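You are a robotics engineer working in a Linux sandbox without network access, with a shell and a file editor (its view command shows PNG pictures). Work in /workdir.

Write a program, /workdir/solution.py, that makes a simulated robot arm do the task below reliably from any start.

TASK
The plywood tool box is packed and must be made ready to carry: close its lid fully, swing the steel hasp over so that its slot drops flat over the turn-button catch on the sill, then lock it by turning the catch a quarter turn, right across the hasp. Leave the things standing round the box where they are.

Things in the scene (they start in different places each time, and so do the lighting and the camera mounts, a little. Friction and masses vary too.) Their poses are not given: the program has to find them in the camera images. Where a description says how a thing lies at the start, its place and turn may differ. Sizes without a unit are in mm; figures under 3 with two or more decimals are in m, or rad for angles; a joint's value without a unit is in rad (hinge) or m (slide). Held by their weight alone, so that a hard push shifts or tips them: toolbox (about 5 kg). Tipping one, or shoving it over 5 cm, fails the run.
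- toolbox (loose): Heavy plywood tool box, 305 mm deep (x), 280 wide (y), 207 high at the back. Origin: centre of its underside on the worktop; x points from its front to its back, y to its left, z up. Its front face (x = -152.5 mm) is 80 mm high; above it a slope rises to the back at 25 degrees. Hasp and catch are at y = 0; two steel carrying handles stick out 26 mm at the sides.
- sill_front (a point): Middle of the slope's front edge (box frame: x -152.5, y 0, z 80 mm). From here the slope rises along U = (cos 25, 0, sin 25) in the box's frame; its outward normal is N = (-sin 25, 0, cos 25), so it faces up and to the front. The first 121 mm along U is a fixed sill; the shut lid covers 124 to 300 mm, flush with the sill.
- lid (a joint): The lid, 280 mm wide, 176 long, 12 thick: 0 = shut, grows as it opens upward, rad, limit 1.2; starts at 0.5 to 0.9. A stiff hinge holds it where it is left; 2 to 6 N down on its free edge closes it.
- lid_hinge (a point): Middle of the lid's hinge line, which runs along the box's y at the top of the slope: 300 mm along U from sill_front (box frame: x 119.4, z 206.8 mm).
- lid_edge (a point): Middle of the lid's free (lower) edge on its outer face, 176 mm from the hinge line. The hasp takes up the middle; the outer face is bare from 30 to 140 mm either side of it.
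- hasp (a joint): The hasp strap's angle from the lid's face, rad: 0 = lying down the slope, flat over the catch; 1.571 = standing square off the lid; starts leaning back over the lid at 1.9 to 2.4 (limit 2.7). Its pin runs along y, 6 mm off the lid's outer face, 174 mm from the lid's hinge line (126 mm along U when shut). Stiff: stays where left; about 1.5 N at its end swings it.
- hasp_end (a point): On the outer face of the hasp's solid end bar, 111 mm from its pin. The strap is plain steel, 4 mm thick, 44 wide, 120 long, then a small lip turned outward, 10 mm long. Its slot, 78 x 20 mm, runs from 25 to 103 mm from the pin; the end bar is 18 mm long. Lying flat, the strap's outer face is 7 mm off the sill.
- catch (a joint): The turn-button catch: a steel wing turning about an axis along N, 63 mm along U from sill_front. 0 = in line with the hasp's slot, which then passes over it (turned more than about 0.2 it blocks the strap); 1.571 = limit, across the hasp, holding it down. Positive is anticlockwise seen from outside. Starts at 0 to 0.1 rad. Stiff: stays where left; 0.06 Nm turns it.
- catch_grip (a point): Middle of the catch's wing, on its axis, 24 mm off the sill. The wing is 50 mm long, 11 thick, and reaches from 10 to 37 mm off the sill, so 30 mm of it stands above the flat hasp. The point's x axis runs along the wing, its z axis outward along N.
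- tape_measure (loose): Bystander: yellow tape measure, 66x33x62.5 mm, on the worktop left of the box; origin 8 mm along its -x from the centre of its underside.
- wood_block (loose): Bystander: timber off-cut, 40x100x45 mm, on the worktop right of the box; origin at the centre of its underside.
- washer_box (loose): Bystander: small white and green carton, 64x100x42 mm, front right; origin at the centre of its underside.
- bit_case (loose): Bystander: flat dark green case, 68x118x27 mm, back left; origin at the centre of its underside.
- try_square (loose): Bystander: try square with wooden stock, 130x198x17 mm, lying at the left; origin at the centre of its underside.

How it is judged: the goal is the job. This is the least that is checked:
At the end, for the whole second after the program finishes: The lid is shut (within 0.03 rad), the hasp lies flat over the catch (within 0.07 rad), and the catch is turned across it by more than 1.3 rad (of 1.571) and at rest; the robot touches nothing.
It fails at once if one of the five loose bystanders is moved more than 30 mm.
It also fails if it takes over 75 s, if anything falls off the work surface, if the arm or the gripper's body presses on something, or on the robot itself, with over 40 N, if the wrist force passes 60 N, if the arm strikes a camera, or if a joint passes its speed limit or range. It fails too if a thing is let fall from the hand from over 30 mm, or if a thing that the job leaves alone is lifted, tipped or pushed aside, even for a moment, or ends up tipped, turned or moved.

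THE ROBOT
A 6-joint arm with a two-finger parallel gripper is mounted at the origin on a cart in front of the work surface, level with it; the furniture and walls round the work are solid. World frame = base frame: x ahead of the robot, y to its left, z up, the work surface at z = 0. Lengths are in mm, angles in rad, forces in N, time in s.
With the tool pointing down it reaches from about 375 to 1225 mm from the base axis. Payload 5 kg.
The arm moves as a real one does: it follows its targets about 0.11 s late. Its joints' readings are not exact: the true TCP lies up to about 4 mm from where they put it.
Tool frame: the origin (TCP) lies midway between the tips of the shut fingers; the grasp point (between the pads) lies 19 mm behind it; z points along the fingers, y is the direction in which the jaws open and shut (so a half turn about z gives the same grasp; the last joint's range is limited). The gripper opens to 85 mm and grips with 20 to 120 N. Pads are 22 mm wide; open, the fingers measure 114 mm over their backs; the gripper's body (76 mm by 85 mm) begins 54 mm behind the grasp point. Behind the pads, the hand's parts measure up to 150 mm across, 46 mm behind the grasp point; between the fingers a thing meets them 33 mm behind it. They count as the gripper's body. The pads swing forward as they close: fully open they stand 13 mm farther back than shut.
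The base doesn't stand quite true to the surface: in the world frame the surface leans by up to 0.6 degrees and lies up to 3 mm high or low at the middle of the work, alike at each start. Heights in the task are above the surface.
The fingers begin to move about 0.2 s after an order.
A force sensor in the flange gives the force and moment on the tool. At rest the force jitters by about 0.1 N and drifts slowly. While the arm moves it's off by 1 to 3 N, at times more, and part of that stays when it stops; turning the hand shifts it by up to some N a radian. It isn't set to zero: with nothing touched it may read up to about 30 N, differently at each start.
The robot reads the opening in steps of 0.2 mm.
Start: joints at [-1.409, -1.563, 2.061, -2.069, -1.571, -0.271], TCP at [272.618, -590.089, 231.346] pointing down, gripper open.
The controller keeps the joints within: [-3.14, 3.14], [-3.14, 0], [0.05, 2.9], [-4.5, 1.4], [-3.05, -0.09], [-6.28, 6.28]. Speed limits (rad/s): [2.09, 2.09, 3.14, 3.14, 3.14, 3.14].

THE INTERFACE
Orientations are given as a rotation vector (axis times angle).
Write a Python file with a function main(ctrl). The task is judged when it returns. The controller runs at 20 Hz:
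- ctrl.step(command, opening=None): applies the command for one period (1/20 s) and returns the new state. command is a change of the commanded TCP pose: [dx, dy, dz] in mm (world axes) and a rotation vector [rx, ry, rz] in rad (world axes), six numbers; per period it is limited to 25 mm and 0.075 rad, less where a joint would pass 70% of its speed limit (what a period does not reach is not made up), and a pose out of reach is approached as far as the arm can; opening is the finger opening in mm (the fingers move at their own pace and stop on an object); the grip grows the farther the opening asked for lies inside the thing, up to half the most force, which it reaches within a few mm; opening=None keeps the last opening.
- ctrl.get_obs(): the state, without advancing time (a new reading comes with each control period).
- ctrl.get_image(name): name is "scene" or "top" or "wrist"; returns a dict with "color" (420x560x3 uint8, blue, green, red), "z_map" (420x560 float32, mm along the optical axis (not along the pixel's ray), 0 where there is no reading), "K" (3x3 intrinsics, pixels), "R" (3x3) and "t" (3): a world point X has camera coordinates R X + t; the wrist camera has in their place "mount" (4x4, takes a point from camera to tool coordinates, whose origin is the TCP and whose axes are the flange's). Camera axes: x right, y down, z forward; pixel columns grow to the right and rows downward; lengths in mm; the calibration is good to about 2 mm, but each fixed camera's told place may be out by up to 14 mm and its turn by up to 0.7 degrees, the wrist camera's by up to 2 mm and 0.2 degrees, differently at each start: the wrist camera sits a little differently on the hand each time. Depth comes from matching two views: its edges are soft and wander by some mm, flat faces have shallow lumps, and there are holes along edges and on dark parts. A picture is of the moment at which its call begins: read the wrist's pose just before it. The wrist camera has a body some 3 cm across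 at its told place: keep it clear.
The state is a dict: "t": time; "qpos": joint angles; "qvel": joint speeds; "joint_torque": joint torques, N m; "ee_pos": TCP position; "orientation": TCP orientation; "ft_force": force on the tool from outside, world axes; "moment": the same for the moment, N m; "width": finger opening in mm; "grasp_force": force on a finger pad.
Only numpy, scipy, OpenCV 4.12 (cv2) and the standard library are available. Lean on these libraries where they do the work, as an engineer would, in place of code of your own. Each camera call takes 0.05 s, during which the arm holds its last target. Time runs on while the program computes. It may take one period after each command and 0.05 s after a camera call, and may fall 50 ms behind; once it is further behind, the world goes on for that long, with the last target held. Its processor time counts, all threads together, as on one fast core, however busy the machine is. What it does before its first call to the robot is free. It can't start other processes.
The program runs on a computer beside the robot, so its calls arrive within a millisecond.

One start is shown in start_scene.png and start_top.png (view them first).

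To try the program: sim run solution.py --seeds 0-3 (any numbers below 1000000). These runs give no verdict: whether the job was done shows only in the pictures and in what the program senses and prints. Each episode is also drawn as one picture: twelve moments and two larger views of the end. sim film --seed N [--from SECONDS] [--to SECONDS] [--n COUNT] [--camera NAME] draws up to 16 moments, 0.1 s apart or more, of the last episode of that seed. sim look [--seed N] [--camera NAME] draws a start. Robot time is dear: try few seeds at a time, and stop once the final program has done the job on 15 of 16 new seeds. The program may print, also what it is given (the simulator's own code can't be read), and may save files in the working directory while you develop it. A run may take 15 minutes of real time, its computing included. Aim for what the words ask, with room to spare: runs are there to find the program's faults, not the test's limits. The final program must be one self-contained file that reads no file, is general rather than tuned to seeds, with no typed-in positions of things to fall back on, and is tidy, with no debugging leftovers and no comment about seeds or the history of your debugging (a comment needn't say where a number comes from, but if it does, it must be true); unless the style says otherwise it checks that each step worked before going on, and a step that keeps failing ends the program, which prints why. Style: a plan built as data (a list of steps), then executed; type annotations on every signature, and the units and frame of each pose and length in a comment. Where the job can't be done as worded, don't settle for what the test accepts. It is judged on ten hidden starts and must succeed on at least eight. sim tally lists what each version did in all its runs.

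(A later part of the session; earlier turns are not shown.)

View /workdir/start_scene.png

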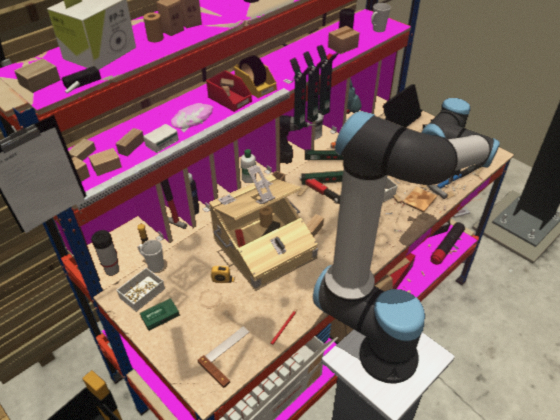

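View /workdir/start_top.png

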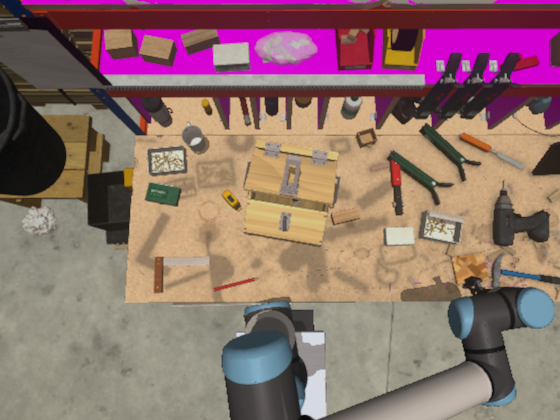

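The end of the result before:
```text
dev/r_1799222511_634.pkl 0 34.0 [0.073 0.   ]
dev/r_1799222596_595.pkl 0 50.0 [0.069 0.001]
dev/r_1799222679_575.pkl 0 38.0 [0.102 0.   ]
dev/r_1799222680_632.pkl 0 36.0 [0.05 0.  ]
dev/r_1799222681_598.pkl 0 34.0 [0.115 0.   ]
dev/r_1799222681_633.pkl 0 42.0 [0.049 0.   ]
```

```bash
cd /workdir; sim run solution.py --seeds 100-103
```

```text
seed 100: ran (36.6 s)
  peaks (forces smoothed over 0.04 s; joint_speed as a share of its limit): {'wrist_N': 19.95, 'joint_speed': 0.43}
  printed:
    find the box: lid at 0.872 rad
    close the lid: lid at 0.000 rad
    swing the hasp: lid at 0.001 rad, hasp at -0.002 rad
    turn the catch: lid at 0.001 rad, hasp at 0.002 rad, catch at 1.562 rad
    Done: the lid is shut, the hasp is down and the catch is turned across it.
seed 101: ran (35.9 s, 0.05 s of it while the program computed)
  peaks (forces smoothed over 0.04 s; joint_speed as a share of its limit): {'wrist_N': 18.03, 'joint_speed': 0.4}
  printed:
    find the box: lid at 0.606 rad
    close the lid: lid at -0.001 rad
    swing the hasp: lid at -0.001 rad, hasp at -0.002 rad
    turn the catch: lid at -0.001 rad, hasp at 0.002 rad, catch at 1.581 rad
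    Done: the lid is shut, the hasp is down and the catch is turned across it.
seed 102: ran (35.35 s)
  peaks (forces smoothed over 0.04 s; joint_speed as a share of its limit): {'wrist_N': 15.86, 'joint_speed': 0.43}
  printed:
    find the box: lid at 0.761 rad
    close the lid: lid at 0.001 rad
    swing the hasp: lid at 0.001 rad, hasp at 0.000 rad
    turn the catch: lid at -0.000 rad, hasp at 0.004 rad, catch at 1.569 rad
    Done: the lid is shut, the hasp is down and the catch is turned across it.
seed 103: ran (36.4 s)
  peaks (forces smoothed over 0.04 s; joint_speed as a share of its limit): {'wrist_N': 17.75, 'joint_speed': 0.4}
  printed:
    find the box: lid at 0.823 rad
    close the lid: lid at 0.002 rad
    swing the hasp: lid at 0.002 rad, hasp at -0.002 rad
    turn the catch: lid at 0.001 rad, hasp at 0.001 rad, catch at 1.587 rad
    Done: the lid is shut, the hasp is down and the catch is turned across it.
seed 100 drawn, picture: /workdir/pics/film_16_100.png
seed 101 drawn, picture: /workdir/pics/film_16_101.png
seed 102 drawn, picture: /workdir/pics/film_16_102.png
seed 103 drawn, picture: /workdir/pics/film_16_103.png
4 run
```

View /workdir/pics/film_16_100.png

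```bash
cd /workdir; sim film --seed 100 --from 5.5 --to 23 --n 16 --camera wrist
```

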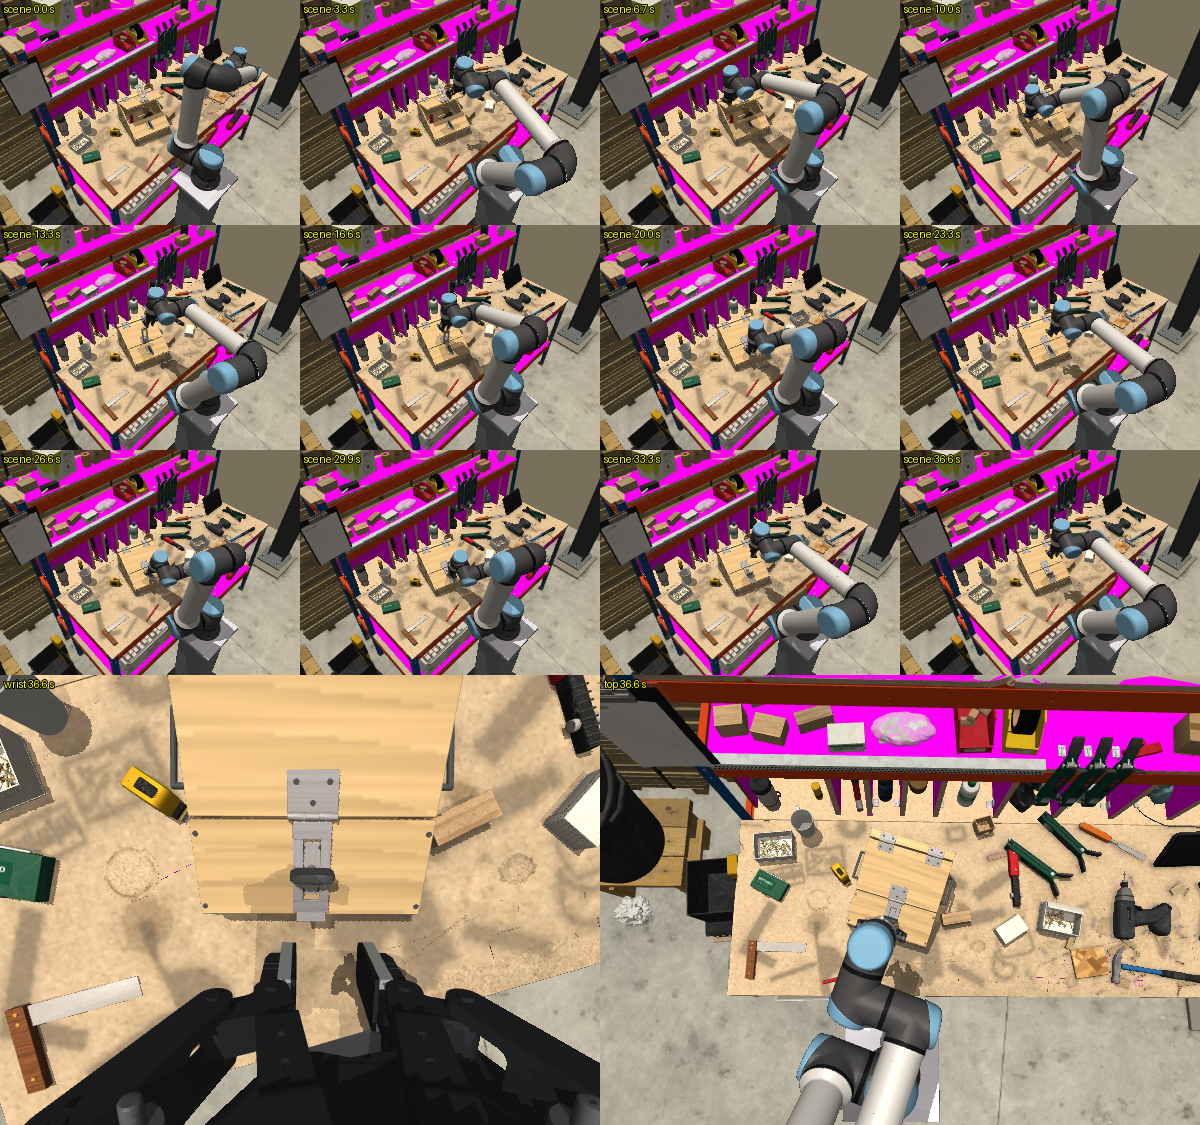

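```text
picture: /workdir/pics/part_0_100.png
```

View /workdir/pics/part_0_100.png

```bash
cd /workdir; sim run solution.py --seeds 104-109 | grep -v -e 'printed' -e drawn
```

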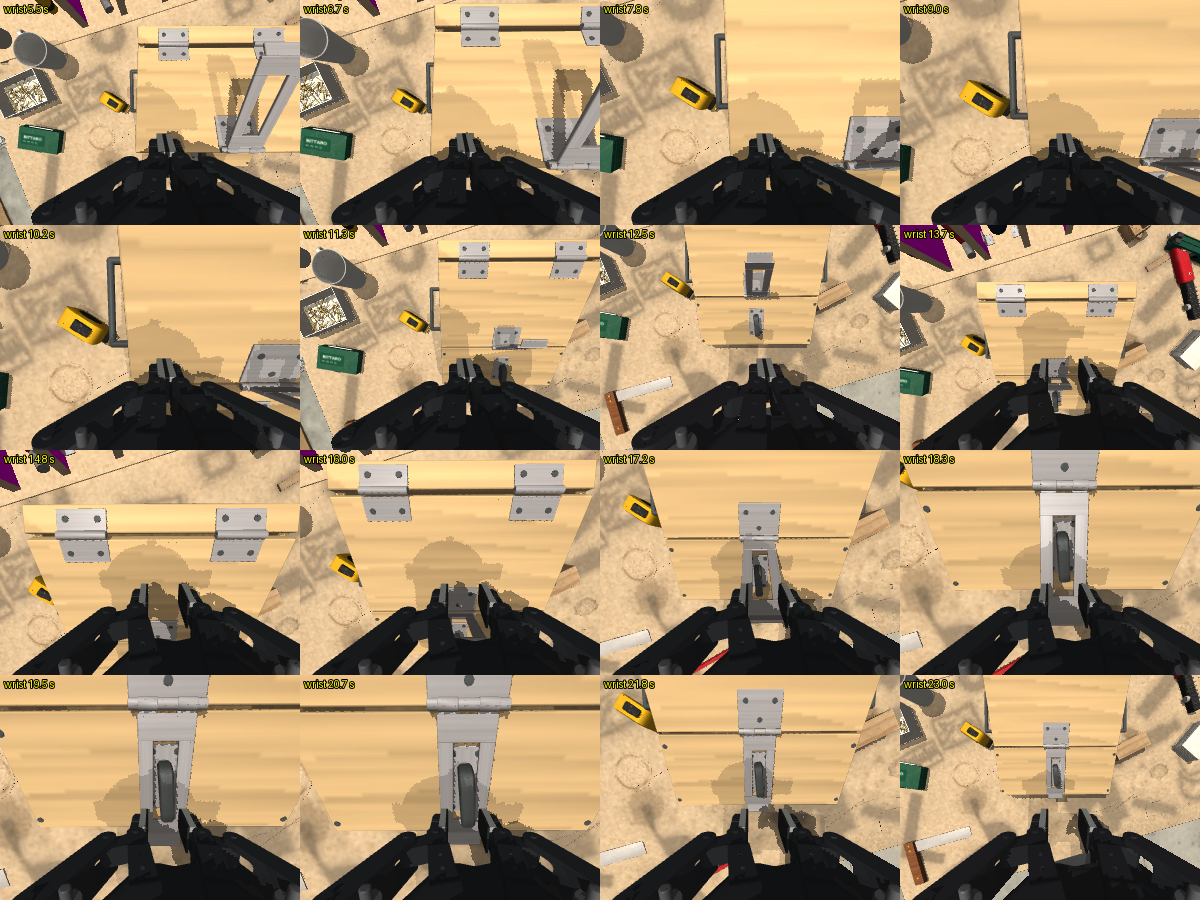

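```text
seed 104: ran (36.6 s)
  peaks (forces smoothed over 0.04 s; joint_speed as a share of its limit): {'wrist_N': 18.2, 'joint_speed': 0.44}
    find the box: lid at 0.634 rad
    close the lid: lid at -0.001 rad
    swing the hasp: lid at -0.000 rad, hasp at 0.000 rad
    turn the catch: lid at 0.000 rad, hasp at 0.005 rad, catch at 1.589 rad
    Done: the lid is shut, the hasp is down and the catch is turned across it.
seed 105: ran (36.4 s)
  peaks (forces smoothed over 0.04 s; joint_speed as a share of its limit): {'wrist_N': 16.48, 'joint_speed': 0.42}
    find the box: lid at 0.642 rad
    close the lid: lid at -0.001 rad
    swing the hasp: lid at -0.001 rad, hasp at -0.001 rad
    turn the catch: lid at -0.003 rad, hasp at 0.004 rad, catch at 1.582 rad
    Done: the lid is shut, the hasp is down and the catch is turned across it.
seed 106: ran (36.75 s)
  peaks (forces smoothed over 0.04 s; joint_speed as a share of its limit): {'wrist_N': 18.73, 'joint_speed': 0.4}
    find the box: lid at 0.868 rad
    close the lid: lid at 0.000 rad
    swing the hasp: lid at 0.002 rad, hasp at -0.001 rad
    turn the catch: lid at 0.001 rad, hasp at 0.003 rad, catch at 1.589 rad
    Done: the lid is shut, the hasp is down and the catch is turned across it.
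seed 107: ran (35.9 s)
  peaks (forces smoothed over 0.04 s; joint_speed as a share of its limit): {'wrist_N': 19.38, 'joint_speed': 0.4}
    find the box: lid at 0.683 rad
    close the lid: lid at 0.002 rad
    swing the hasp: lid at 0.001 rad, hasp at -0.001 rad
    turn the catch: lid at 0.002 rad, hasp at 0.001 rad, catch at 1.572 rad
    Done: the lid is shut, the hasp is down and the catch is turned across it.
seed 108: ran (35.65 s)
  peaks (forces smoothed over 0.04 s; joint_speed as a share of its limit): {'wrist_N': 15.21, 'joint_speed': 0.44}
    find the box: lid at 0.580 rad
    close the lid: lid at -0.002 rad
    swing the hasp: lid at -0.001 rad, hasp at -0.000 rad
    turn the catch: lid at -0.002 rad, hasp at 0.003 rad, catch at 1.584 rad
    Done: the lid is shut, the hasp is down and the catch is turned across it.
seed 109: ran (36.6 s)
  peaks (forces smoothed over 0.04 s; joint_speed as a share of its limit): {'wrist_N': 15.96, 'joint_speed': 0.43}
    find the box: lid at 0.723 rad
    close the lid: lid at -0.002 rad
    swing the hasp: lid at -0.001 rad, hasp at -0.001 rad
    turn the catch: lid at -0.001 rad, hasp at 0.002 rad, catch at 1.575 rad
    Done: the lid is shut, the hasp is down and the catch is turned across it.
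6 run
```

```bash
cd /workdir; sim run solution.py --seeds 110-115 | grep -v -e 'printed' -e drawn; sim tally; python3 - <<'E'
import cv2,glob,numpy as np
ims=[cv2.resize(cv2.imread(glob.glob(f'pics/film_*_{s}.png')[0])[675:,:600],(480,360)) for s in range(100,116)]
cv2.imwrite('dev/a.png',np.vstack([np.hstack(ims[i:i+4]) for i in range(0,16,4)]))
E
sed -n '/^class Job/,$p' solution.py
```

View /workdir/dev/a.png

```text
seed 110: ran (36.8 s)
  peaks (forces smoothed over 0.04 s; joint_speed as a share of its limit): {'wrist_N': 18.72, 'joint_speed': 0.44}
    find the box: lid at 0.582 rad
    close the lid: lid at 0.000 rad
    swing the hasp: lid at 0.001 rad, hasp at -0.001 rad
    turn the catch: lid at -0.001 rad, hasp at 0.003 rad, catch at 1.556 rad
    Done: the lid is shut, the hasp is down and the catch is turned across it.
seed 111: ran (36.35 s)
  peaks (forces smoothed over 0.04 s; joint_speed as a share of its limit): {'wrist_N': 15.94, 'joint_speed': 0.44}
    find the box: lid at 0.785 rad
    close the lid: lid at 0.002 rad
    swing the hasp: lid at 0.002 rad, hasp at -0.000 rad
    turn the catch: lid at 0.001 rad, hasp at 0.003 rad, catch at 1.573 rad
    Done: the lid is shut, the hasp is down and the catch is turned across it.
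seed 112: ran (36.7 s)
  peaks (forces smoothed over 0.04 s; joint_speed as a share of its limit): {'wrist_N': 16.94, 'joint_speed': 0.47}
    find the box: lid at 0.516 rad
    close the lid: lid at -0.001 rad
    swing the hasp: lid at -0.001 rad, hasp at -0.001 rad
    turn the catch: lid at -0.000 rad, hasp at 0.005 rad, catch at 1.569 rad
    Done: the lid is shut, the hasp is down and the catch is turned across it.
seed 113: ran (36.3 s)
  peaks (forces smoothed over 0.04 s; joint_speed as a share of its limit): {'wrist_N': 18.24, 'joint_speed': 0.42}
    find the box: lid at 0.661 rad
    close the lid: lid at -0.001 rad
    swing the hasp: lid at -0.001 rad, hasp at 0.000 rad
    turn the catch: lid at -0.001 rad, hasp at 0.004 rad, catch at 1.576 rad
    Done: the lid is shut, the hasp is down and the catch is turned across it.
seed 114: ran (35.45 s)
  peaks (forces smoothed over 0.04 s; joint_speed as a share of its limit): {'wrist_N': 16.84, 'joint_speed': 0.41}
    find the box: lid at 0.727 rad
    close the lid: lid at -0.000 rad
    swing the hasp: lid at -0.001 rad, hasp at -0.000 rad
    turn the catch: lid at -0.000 rad, hasp at 0.005 rad, catch at 1.579 rad
    Done: the lid is shut, the hasp is down and the catch is turned across it.
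seed 115: ran (35.2 s)
  peaks (forces smoothed over 0.04 s; joint_speed as a share of its limit): {'wrist_N': 14.94, 'joint_speed': 0.39}
    find the box: lid at 0.484 rad
    close the lid: lid at -0.001 rad
    swing the hasp: lid at -0.000 rad, hasp at 0.001 rad
    turn the catch: lid at -0.000 rad, hasp at 0.005 rad, catch at 1.567 rad
    Done: the lid is shut, the hasp is down and the catch is turned across it.
6 run
version 1, dev/p0.py: 4 runs, on seeds 0-3; peak wrist force 0 N, highest fall 0 mm, largest shift of a thing to be left alone 0 mm
version 2, dev/p1.py: 2 runs, on seeds 0-1; peak wrist force 1 N, highest fall 0 mm, largest shift of a thing to be left alone 0 mm
version 3, dev/run.py: 1 runs, on seeds 0; peak wrist force 18 N, highest fall 0 mm, largest shift of a thing to be left alone 0 mm
version 4, dev/run.py: 1 runs, on seeds 1; peak wrist force 17 N, highest fall 0 mm, largest shift of a thing to be left alone 0 mm
version 5, dev/run.py: 4 runs, on seeds 2-5; peak wrist force 18 N, highest fall 0 mm, largest shift of a thing to be left alone 0 mm
version 6, solution.py as it stands: 16 runs, on seeds 100-115; peak wrist force 20 N, highest fall 0 mm, largest shift of a thing to be left alone 0 mm
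class Job:
    """The arm and what was last seen of the box."""

    def __init__(self, ctrl: Any) -> None:
        self.arm = Arm(ctrl)
        self.box: Optional[Pose] = None  # mm, world frame
        self.points = np.empty((0, 3))  # mm, slope frame: the last wrist picture

    @property
    def slope(self) -> Pose:
        """The slope frame in the world (mm)."""
        return self.box @ SLOPE_IN_BOX

    def overhead(self, point: Array) -> Array:
        """The world point (mm) at the view pose's height over a world `point`."""
        x, y, _ = self.box.inv().apply(point)
        return self.box.apply(vec(x, y, VIEW.pos[2]))

    def look(self) -> None:
        """From the view pose, measure the box anew."""
        self.arm.settle()
        cloud = self.arm.wrist_cloud()
        slope = fit_slope(cloud, self.slope)
        self.box = slope @ SLOPE_IN_BOX.inv()
        self.points = slope.inv().apply(cloud)

    def withdraw(self) -> None:
        """Back off along the fingers and return to the view pose, clear of the hasp."""
        arm = self.arm
        backed_off = arm.target @ Pose(vec(0, 0, -BACK_OFF), Rotation.identity())  # mm, world
        arm.move(backed_off, FAST, guarded=False)
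        arm.move(Pose(self.overhead(arm.target.pos), arm.target.rot), FAST)
        view = self.box @ VIEW  # mm, world
        side = self.box.inv().apply(arm.target.pos)[1]  # mm, box y
        arm.move(Pose(self.box.apply(VIEW.pos + [0, side, 0]), view.rot), FAST)
        arm.move(view, FAST)


def arc(hinge: Array, radius: float, start: float, end: float) -> Array:
    """Points (mm, slope frame) round `hinge` from angle `start` to `end` (rad)."""
    angles = np.linspace(start, end, 30)
    return hinge + radius * np.c_[-np.cos(angles), np.zeros_like(angles), np.sin(angles)]


def approach_box(job: Job) -> None:
    """Find the box from above and bring the wrist camera over its sill."""
    arm = job.arm
    if job.box is None:
        job.box = find_box(arm.ctrl.get_image("top"))
    view = job.box @ VIEW  # mm, world
    for pose in (arm.target, view):
        arm.move(Pose(vec(*pose.pos[:2], TRANSIT_HEIGHT), pose.rot), FAST)
    arm.move(view, FAST)


def close_lid(job: Job) -> None:
    """With shut fingers, push the lid round its hinge, beside the hasp, until it seats."""
    arm, slope, rot = job.arm, job.slope, job.box.rot * PUSH_ROT
    path = slope.apply(arc(LID_HINGE + [0, LID_PUSH_SIDE, 0], LID_PUSH_RADIUS,
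                           lid_angle(job.points) + 0.15, PRESS_GAP / LID_PUSH_RADIUS))  # mm, world
    arm.move(Pose(job.box.apply(VIEW.pos + [0, LID_PUSH_SIDE, 0]), rot), FAST, SHUT)
    arm.move(Pose(job.overhead(path[0]), rot), FAST)
    arm.move(Pose(path[0], rot), FAST)
    arm.settle()
    arm.follow(path, rot, SLOW)
    arm.press(slope.rot.apply([0, 0, -1]), PRESS_TRAVEL, LID_SEAT_FORCE)


def swing_hasp(job: Job) -> None:
    """Reach behind the hasp and push it round its pin until it lies on the sill."""
    arm, slope, rot = job.arm, job.slope, job.box.rot * PUSH_ROT
    entry = slope.apply(HASP_ENTRY)  # mm, world
    last = (HASP_FACE + PRESS_GAP - HASP_PIN[2]) / HASP_PUSH_RADIUS  # rad
    arm.move(Pose(job.overhead(entry), rot), FAST, STRADDLE)
    arm.move(Pose(entry, rot), FAST)
    arm.settle()
    arm.follow(slope.apply(arc(HASP_PIN, HASP_PUSH_RADIUS, 2.2, last)), rot, SLOW)
    arm.press(slope.rot.apply([0, 0, -1]), PRESS_TRAVEL, HASP_SEAT_FORCE)


def grip_wing(arm: Arm) -> None:
    """Close the fingers slowly, letting the hand centre itself on the wing."""
    for opening in np.r_[np.linspace(WING_THICKNESS + 7, WING_GRIP, 25), [WING_GRIP] * 10]:
        arm.twist(0.0, opening)
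    if abs(arm.obs["width"] - WING_THICKNESS) > 3 or arm.obs["grasp_force"] < 1:
        raise StepError("the fingers did not close on the wing")


def turn_to_stop(arm: Arm, expected: float) -> None:
    """Turn the gripped wing until its stop, `expected` rad away, is felt."""
    margin = 0.12  # rad: the stop is sought from this far before it
    swing = max(expected - margin, 0.01)
    for angle in swing * np.diff(eased(swing / TURN_SPEED), prepend=0):
        arm.twist(angle, WING_GRIP)
        if arm.axial_moment() > MOMENT_LIMIT:
            raise StepError("the catch jammed before its stop")
    turning = arm.axial_moment()  # N m: friction, and the sensor's shift over the turn
    stride = TURN_CREEP * PERIOD  # rad
    for _ in range(round(2.5 * margin / stride)):
        arm.twist(stride, WING_GRIP)
        if arm.axial_moment() - turning > CATCH_STOP_MOMENT:
            return
    raise StepError("the catch's stop was not felt")


def turn_catch(job: Job) -> None:
    """Grip the wing lightly and turn it until its stop is felt."""
    arm, slope = job.arm, job.slope

    def over_wing(points: Array, height: float) -> Pose:
        """Tool pose (mm, world) in line with the wing, the TCP `height` mm off the sill."""
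        axis, angle = find_wing(points)
        return slope @ Pose(axis + [0, 0, height], about("z", angle) * FINGERS_DOWN)

    arm.move(over_wing(job.points, CATCH_HOVER), FAST, STRADDLE)
    arm.settle()
    close_up = slope.inv().apply(arm.wrist_cloud())  # mm, slope frame
    arm.move(over_wing(close_up, CATCH_GRIP), SLOW)
    arm.settle()

    try:
        grip_wing(arm)
        turn_to_stop(arm, CATCH_LIMIT - find_wing(close_up)[1])
    finally:
        arm.hold(0.6, STRADDLE)


@dataclass(frozen=True)
class Goal:
    """A joint of the box and the range (rad) in which it has to be."""

    joint: str
    measure: Callable[[Array], float]  # slope-frame points (mm) to rad
    low: float
    high: float

    def check(self, points: Array) -> str:
        """The measured angle as text; raises StepError if it is out of range."""
        angle = self.measure(points)
        text = f"{self.joint} at {angle:.3f} rad"
        if not self.low <= angle <= self.high:
            raise StepError(f"{text}, not within {self.low} to {self.high}")
        return text


@dataclass(frozen=True)
class Step:
    """An action, and the goals that the wrist camera must confirm after it."""

    name: str
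    action: Callable[[Job], None]
    touches_box: bool
    goals: tuple[Goal, ...]


LID_SEEN = Goal("lid", lid_angle, -LID_SHUT, 1.25)
LID = Goal("lid", lid_angle, -LID_SHUT, LID_SHUT)
HASP = Goal("hasp", hasp_angle, -HASP_FLAT, HASP_FLAT)
CATCH = Goal("catch", lambda points: find_wing(points)[1], CATCH_LOCKED, 1.7)

PLAN = [
    Step("find the box", approach_box, False, (LID_SEEN,)),
    Step("close the lid", close_lid, True, (LID,)),
    Step("swing the hasp", swing_hasp, True, (LID, HASP)),
    Step("turn the catch", turn_catch, True, (LID, HASP, CATCH)),
]


def run_step(job: Job, step: Step) -> bool:
    """Try a step until its goals are confirmed; False if it keeps failing."""
    for attempt in range(1, TRIES + 1):
        try:
            try:
                step.action(job)
            finally:
                if step.touches_box:
                    job.withdraw()
                if job.box is not None:
                    job.look()
            print(f"{step.name}: " + ", ".join(goal.check(job.points) for goal in step.goals))
            return True
        except StepError as error:
            print(f"{step.name}: try {attempt} failed: {error}")
    return False


def main(ctrl: Any) -> None:
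    job = Job(ctrl)
    for step in PLAN:
        if not run_step(job, step):
            print(f"Stopped: could not {step.name} in {TRIES} tries.")
            return
    print("Done: the lid is shut, the hasp is down and the catch is turned across it.")
```

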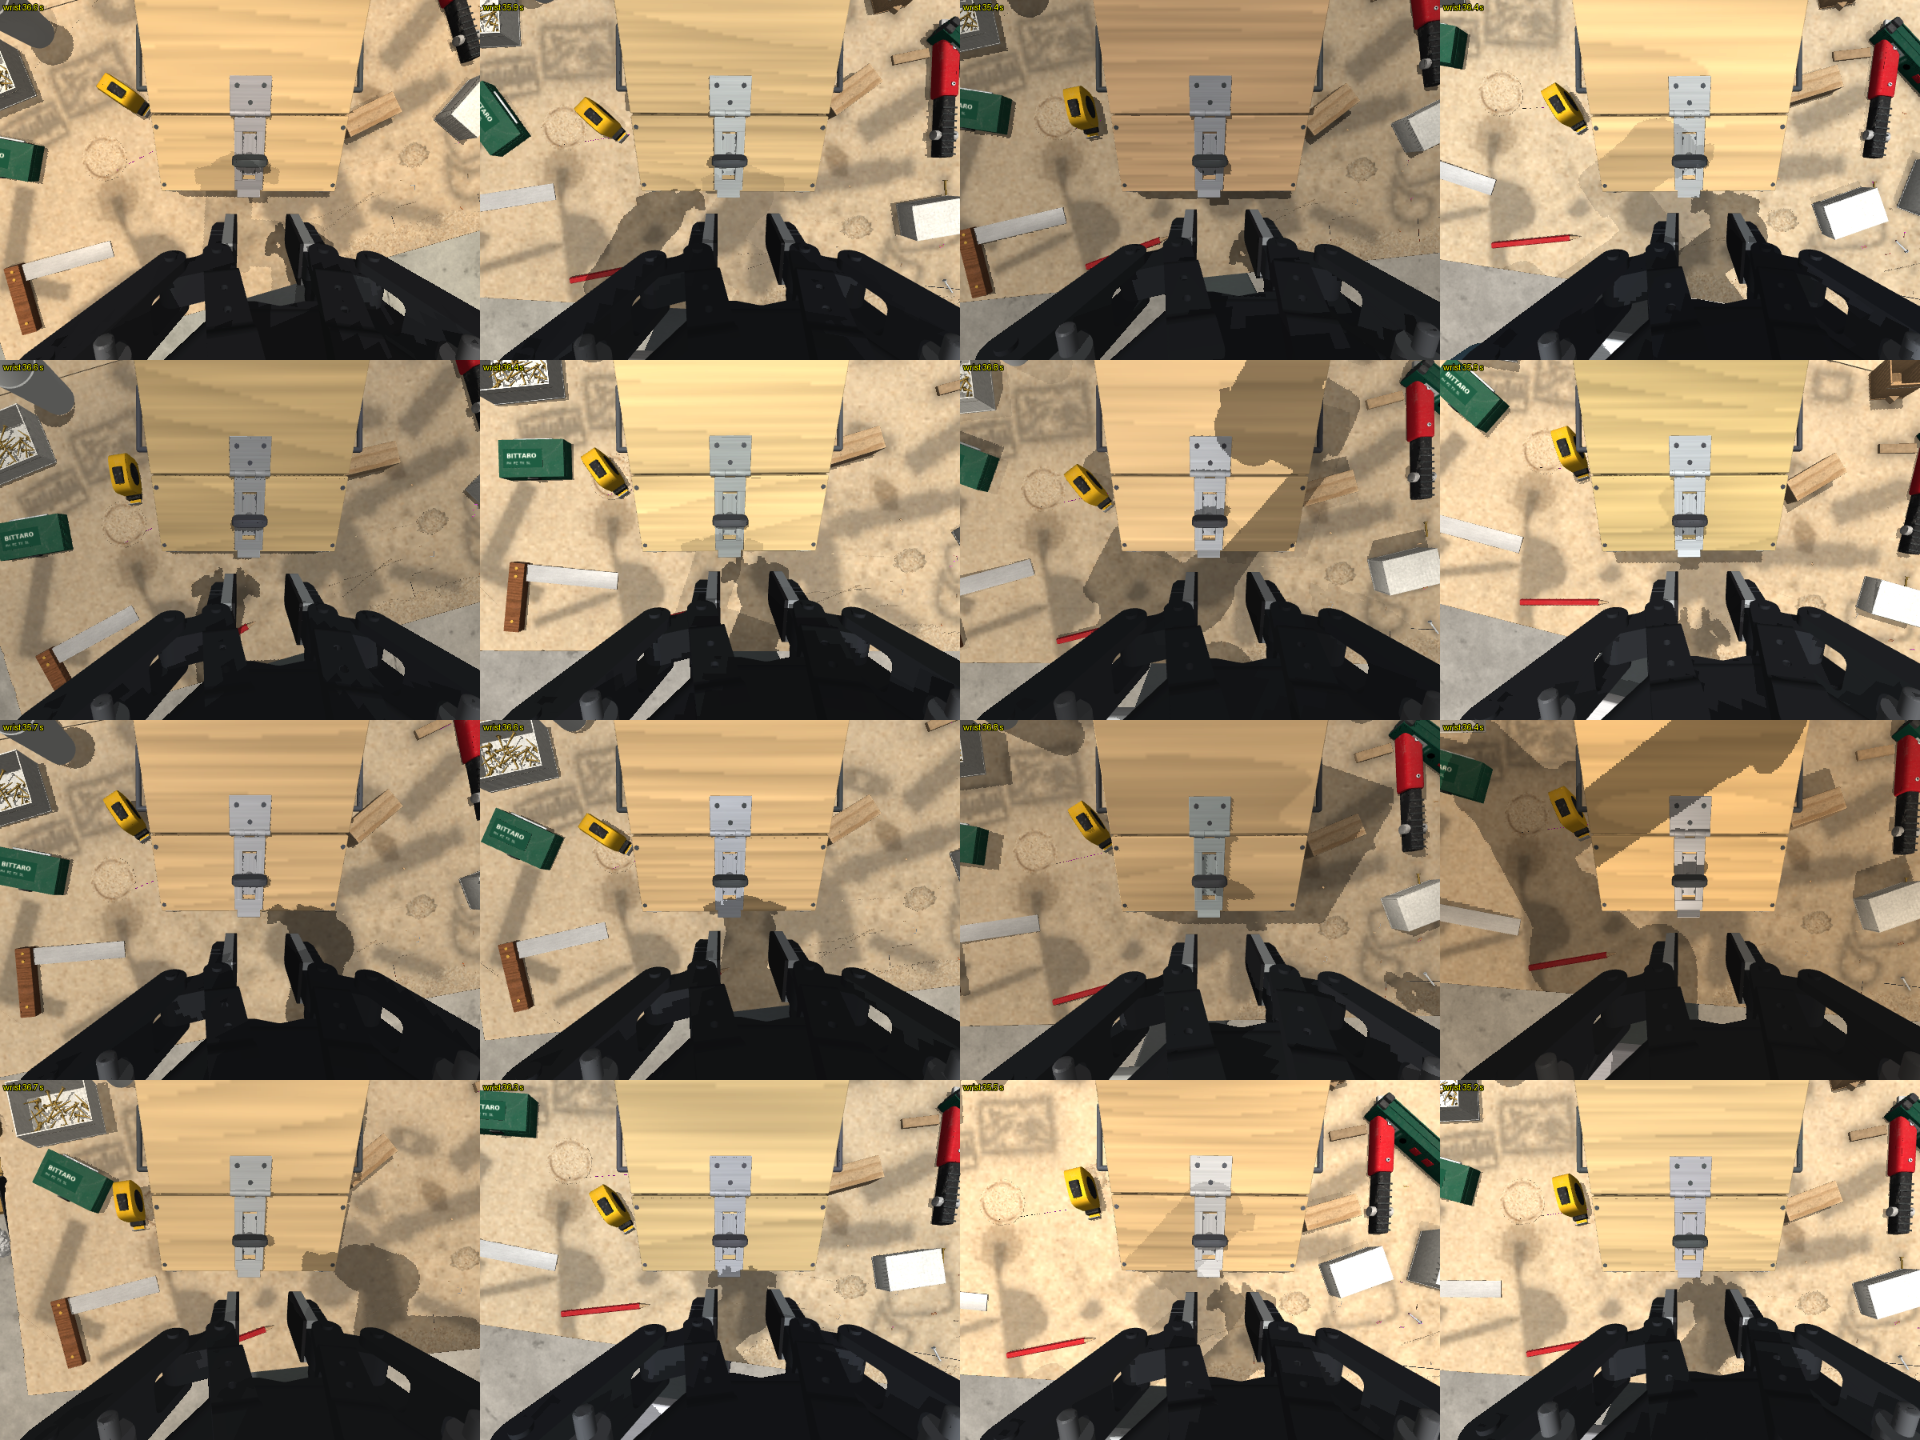

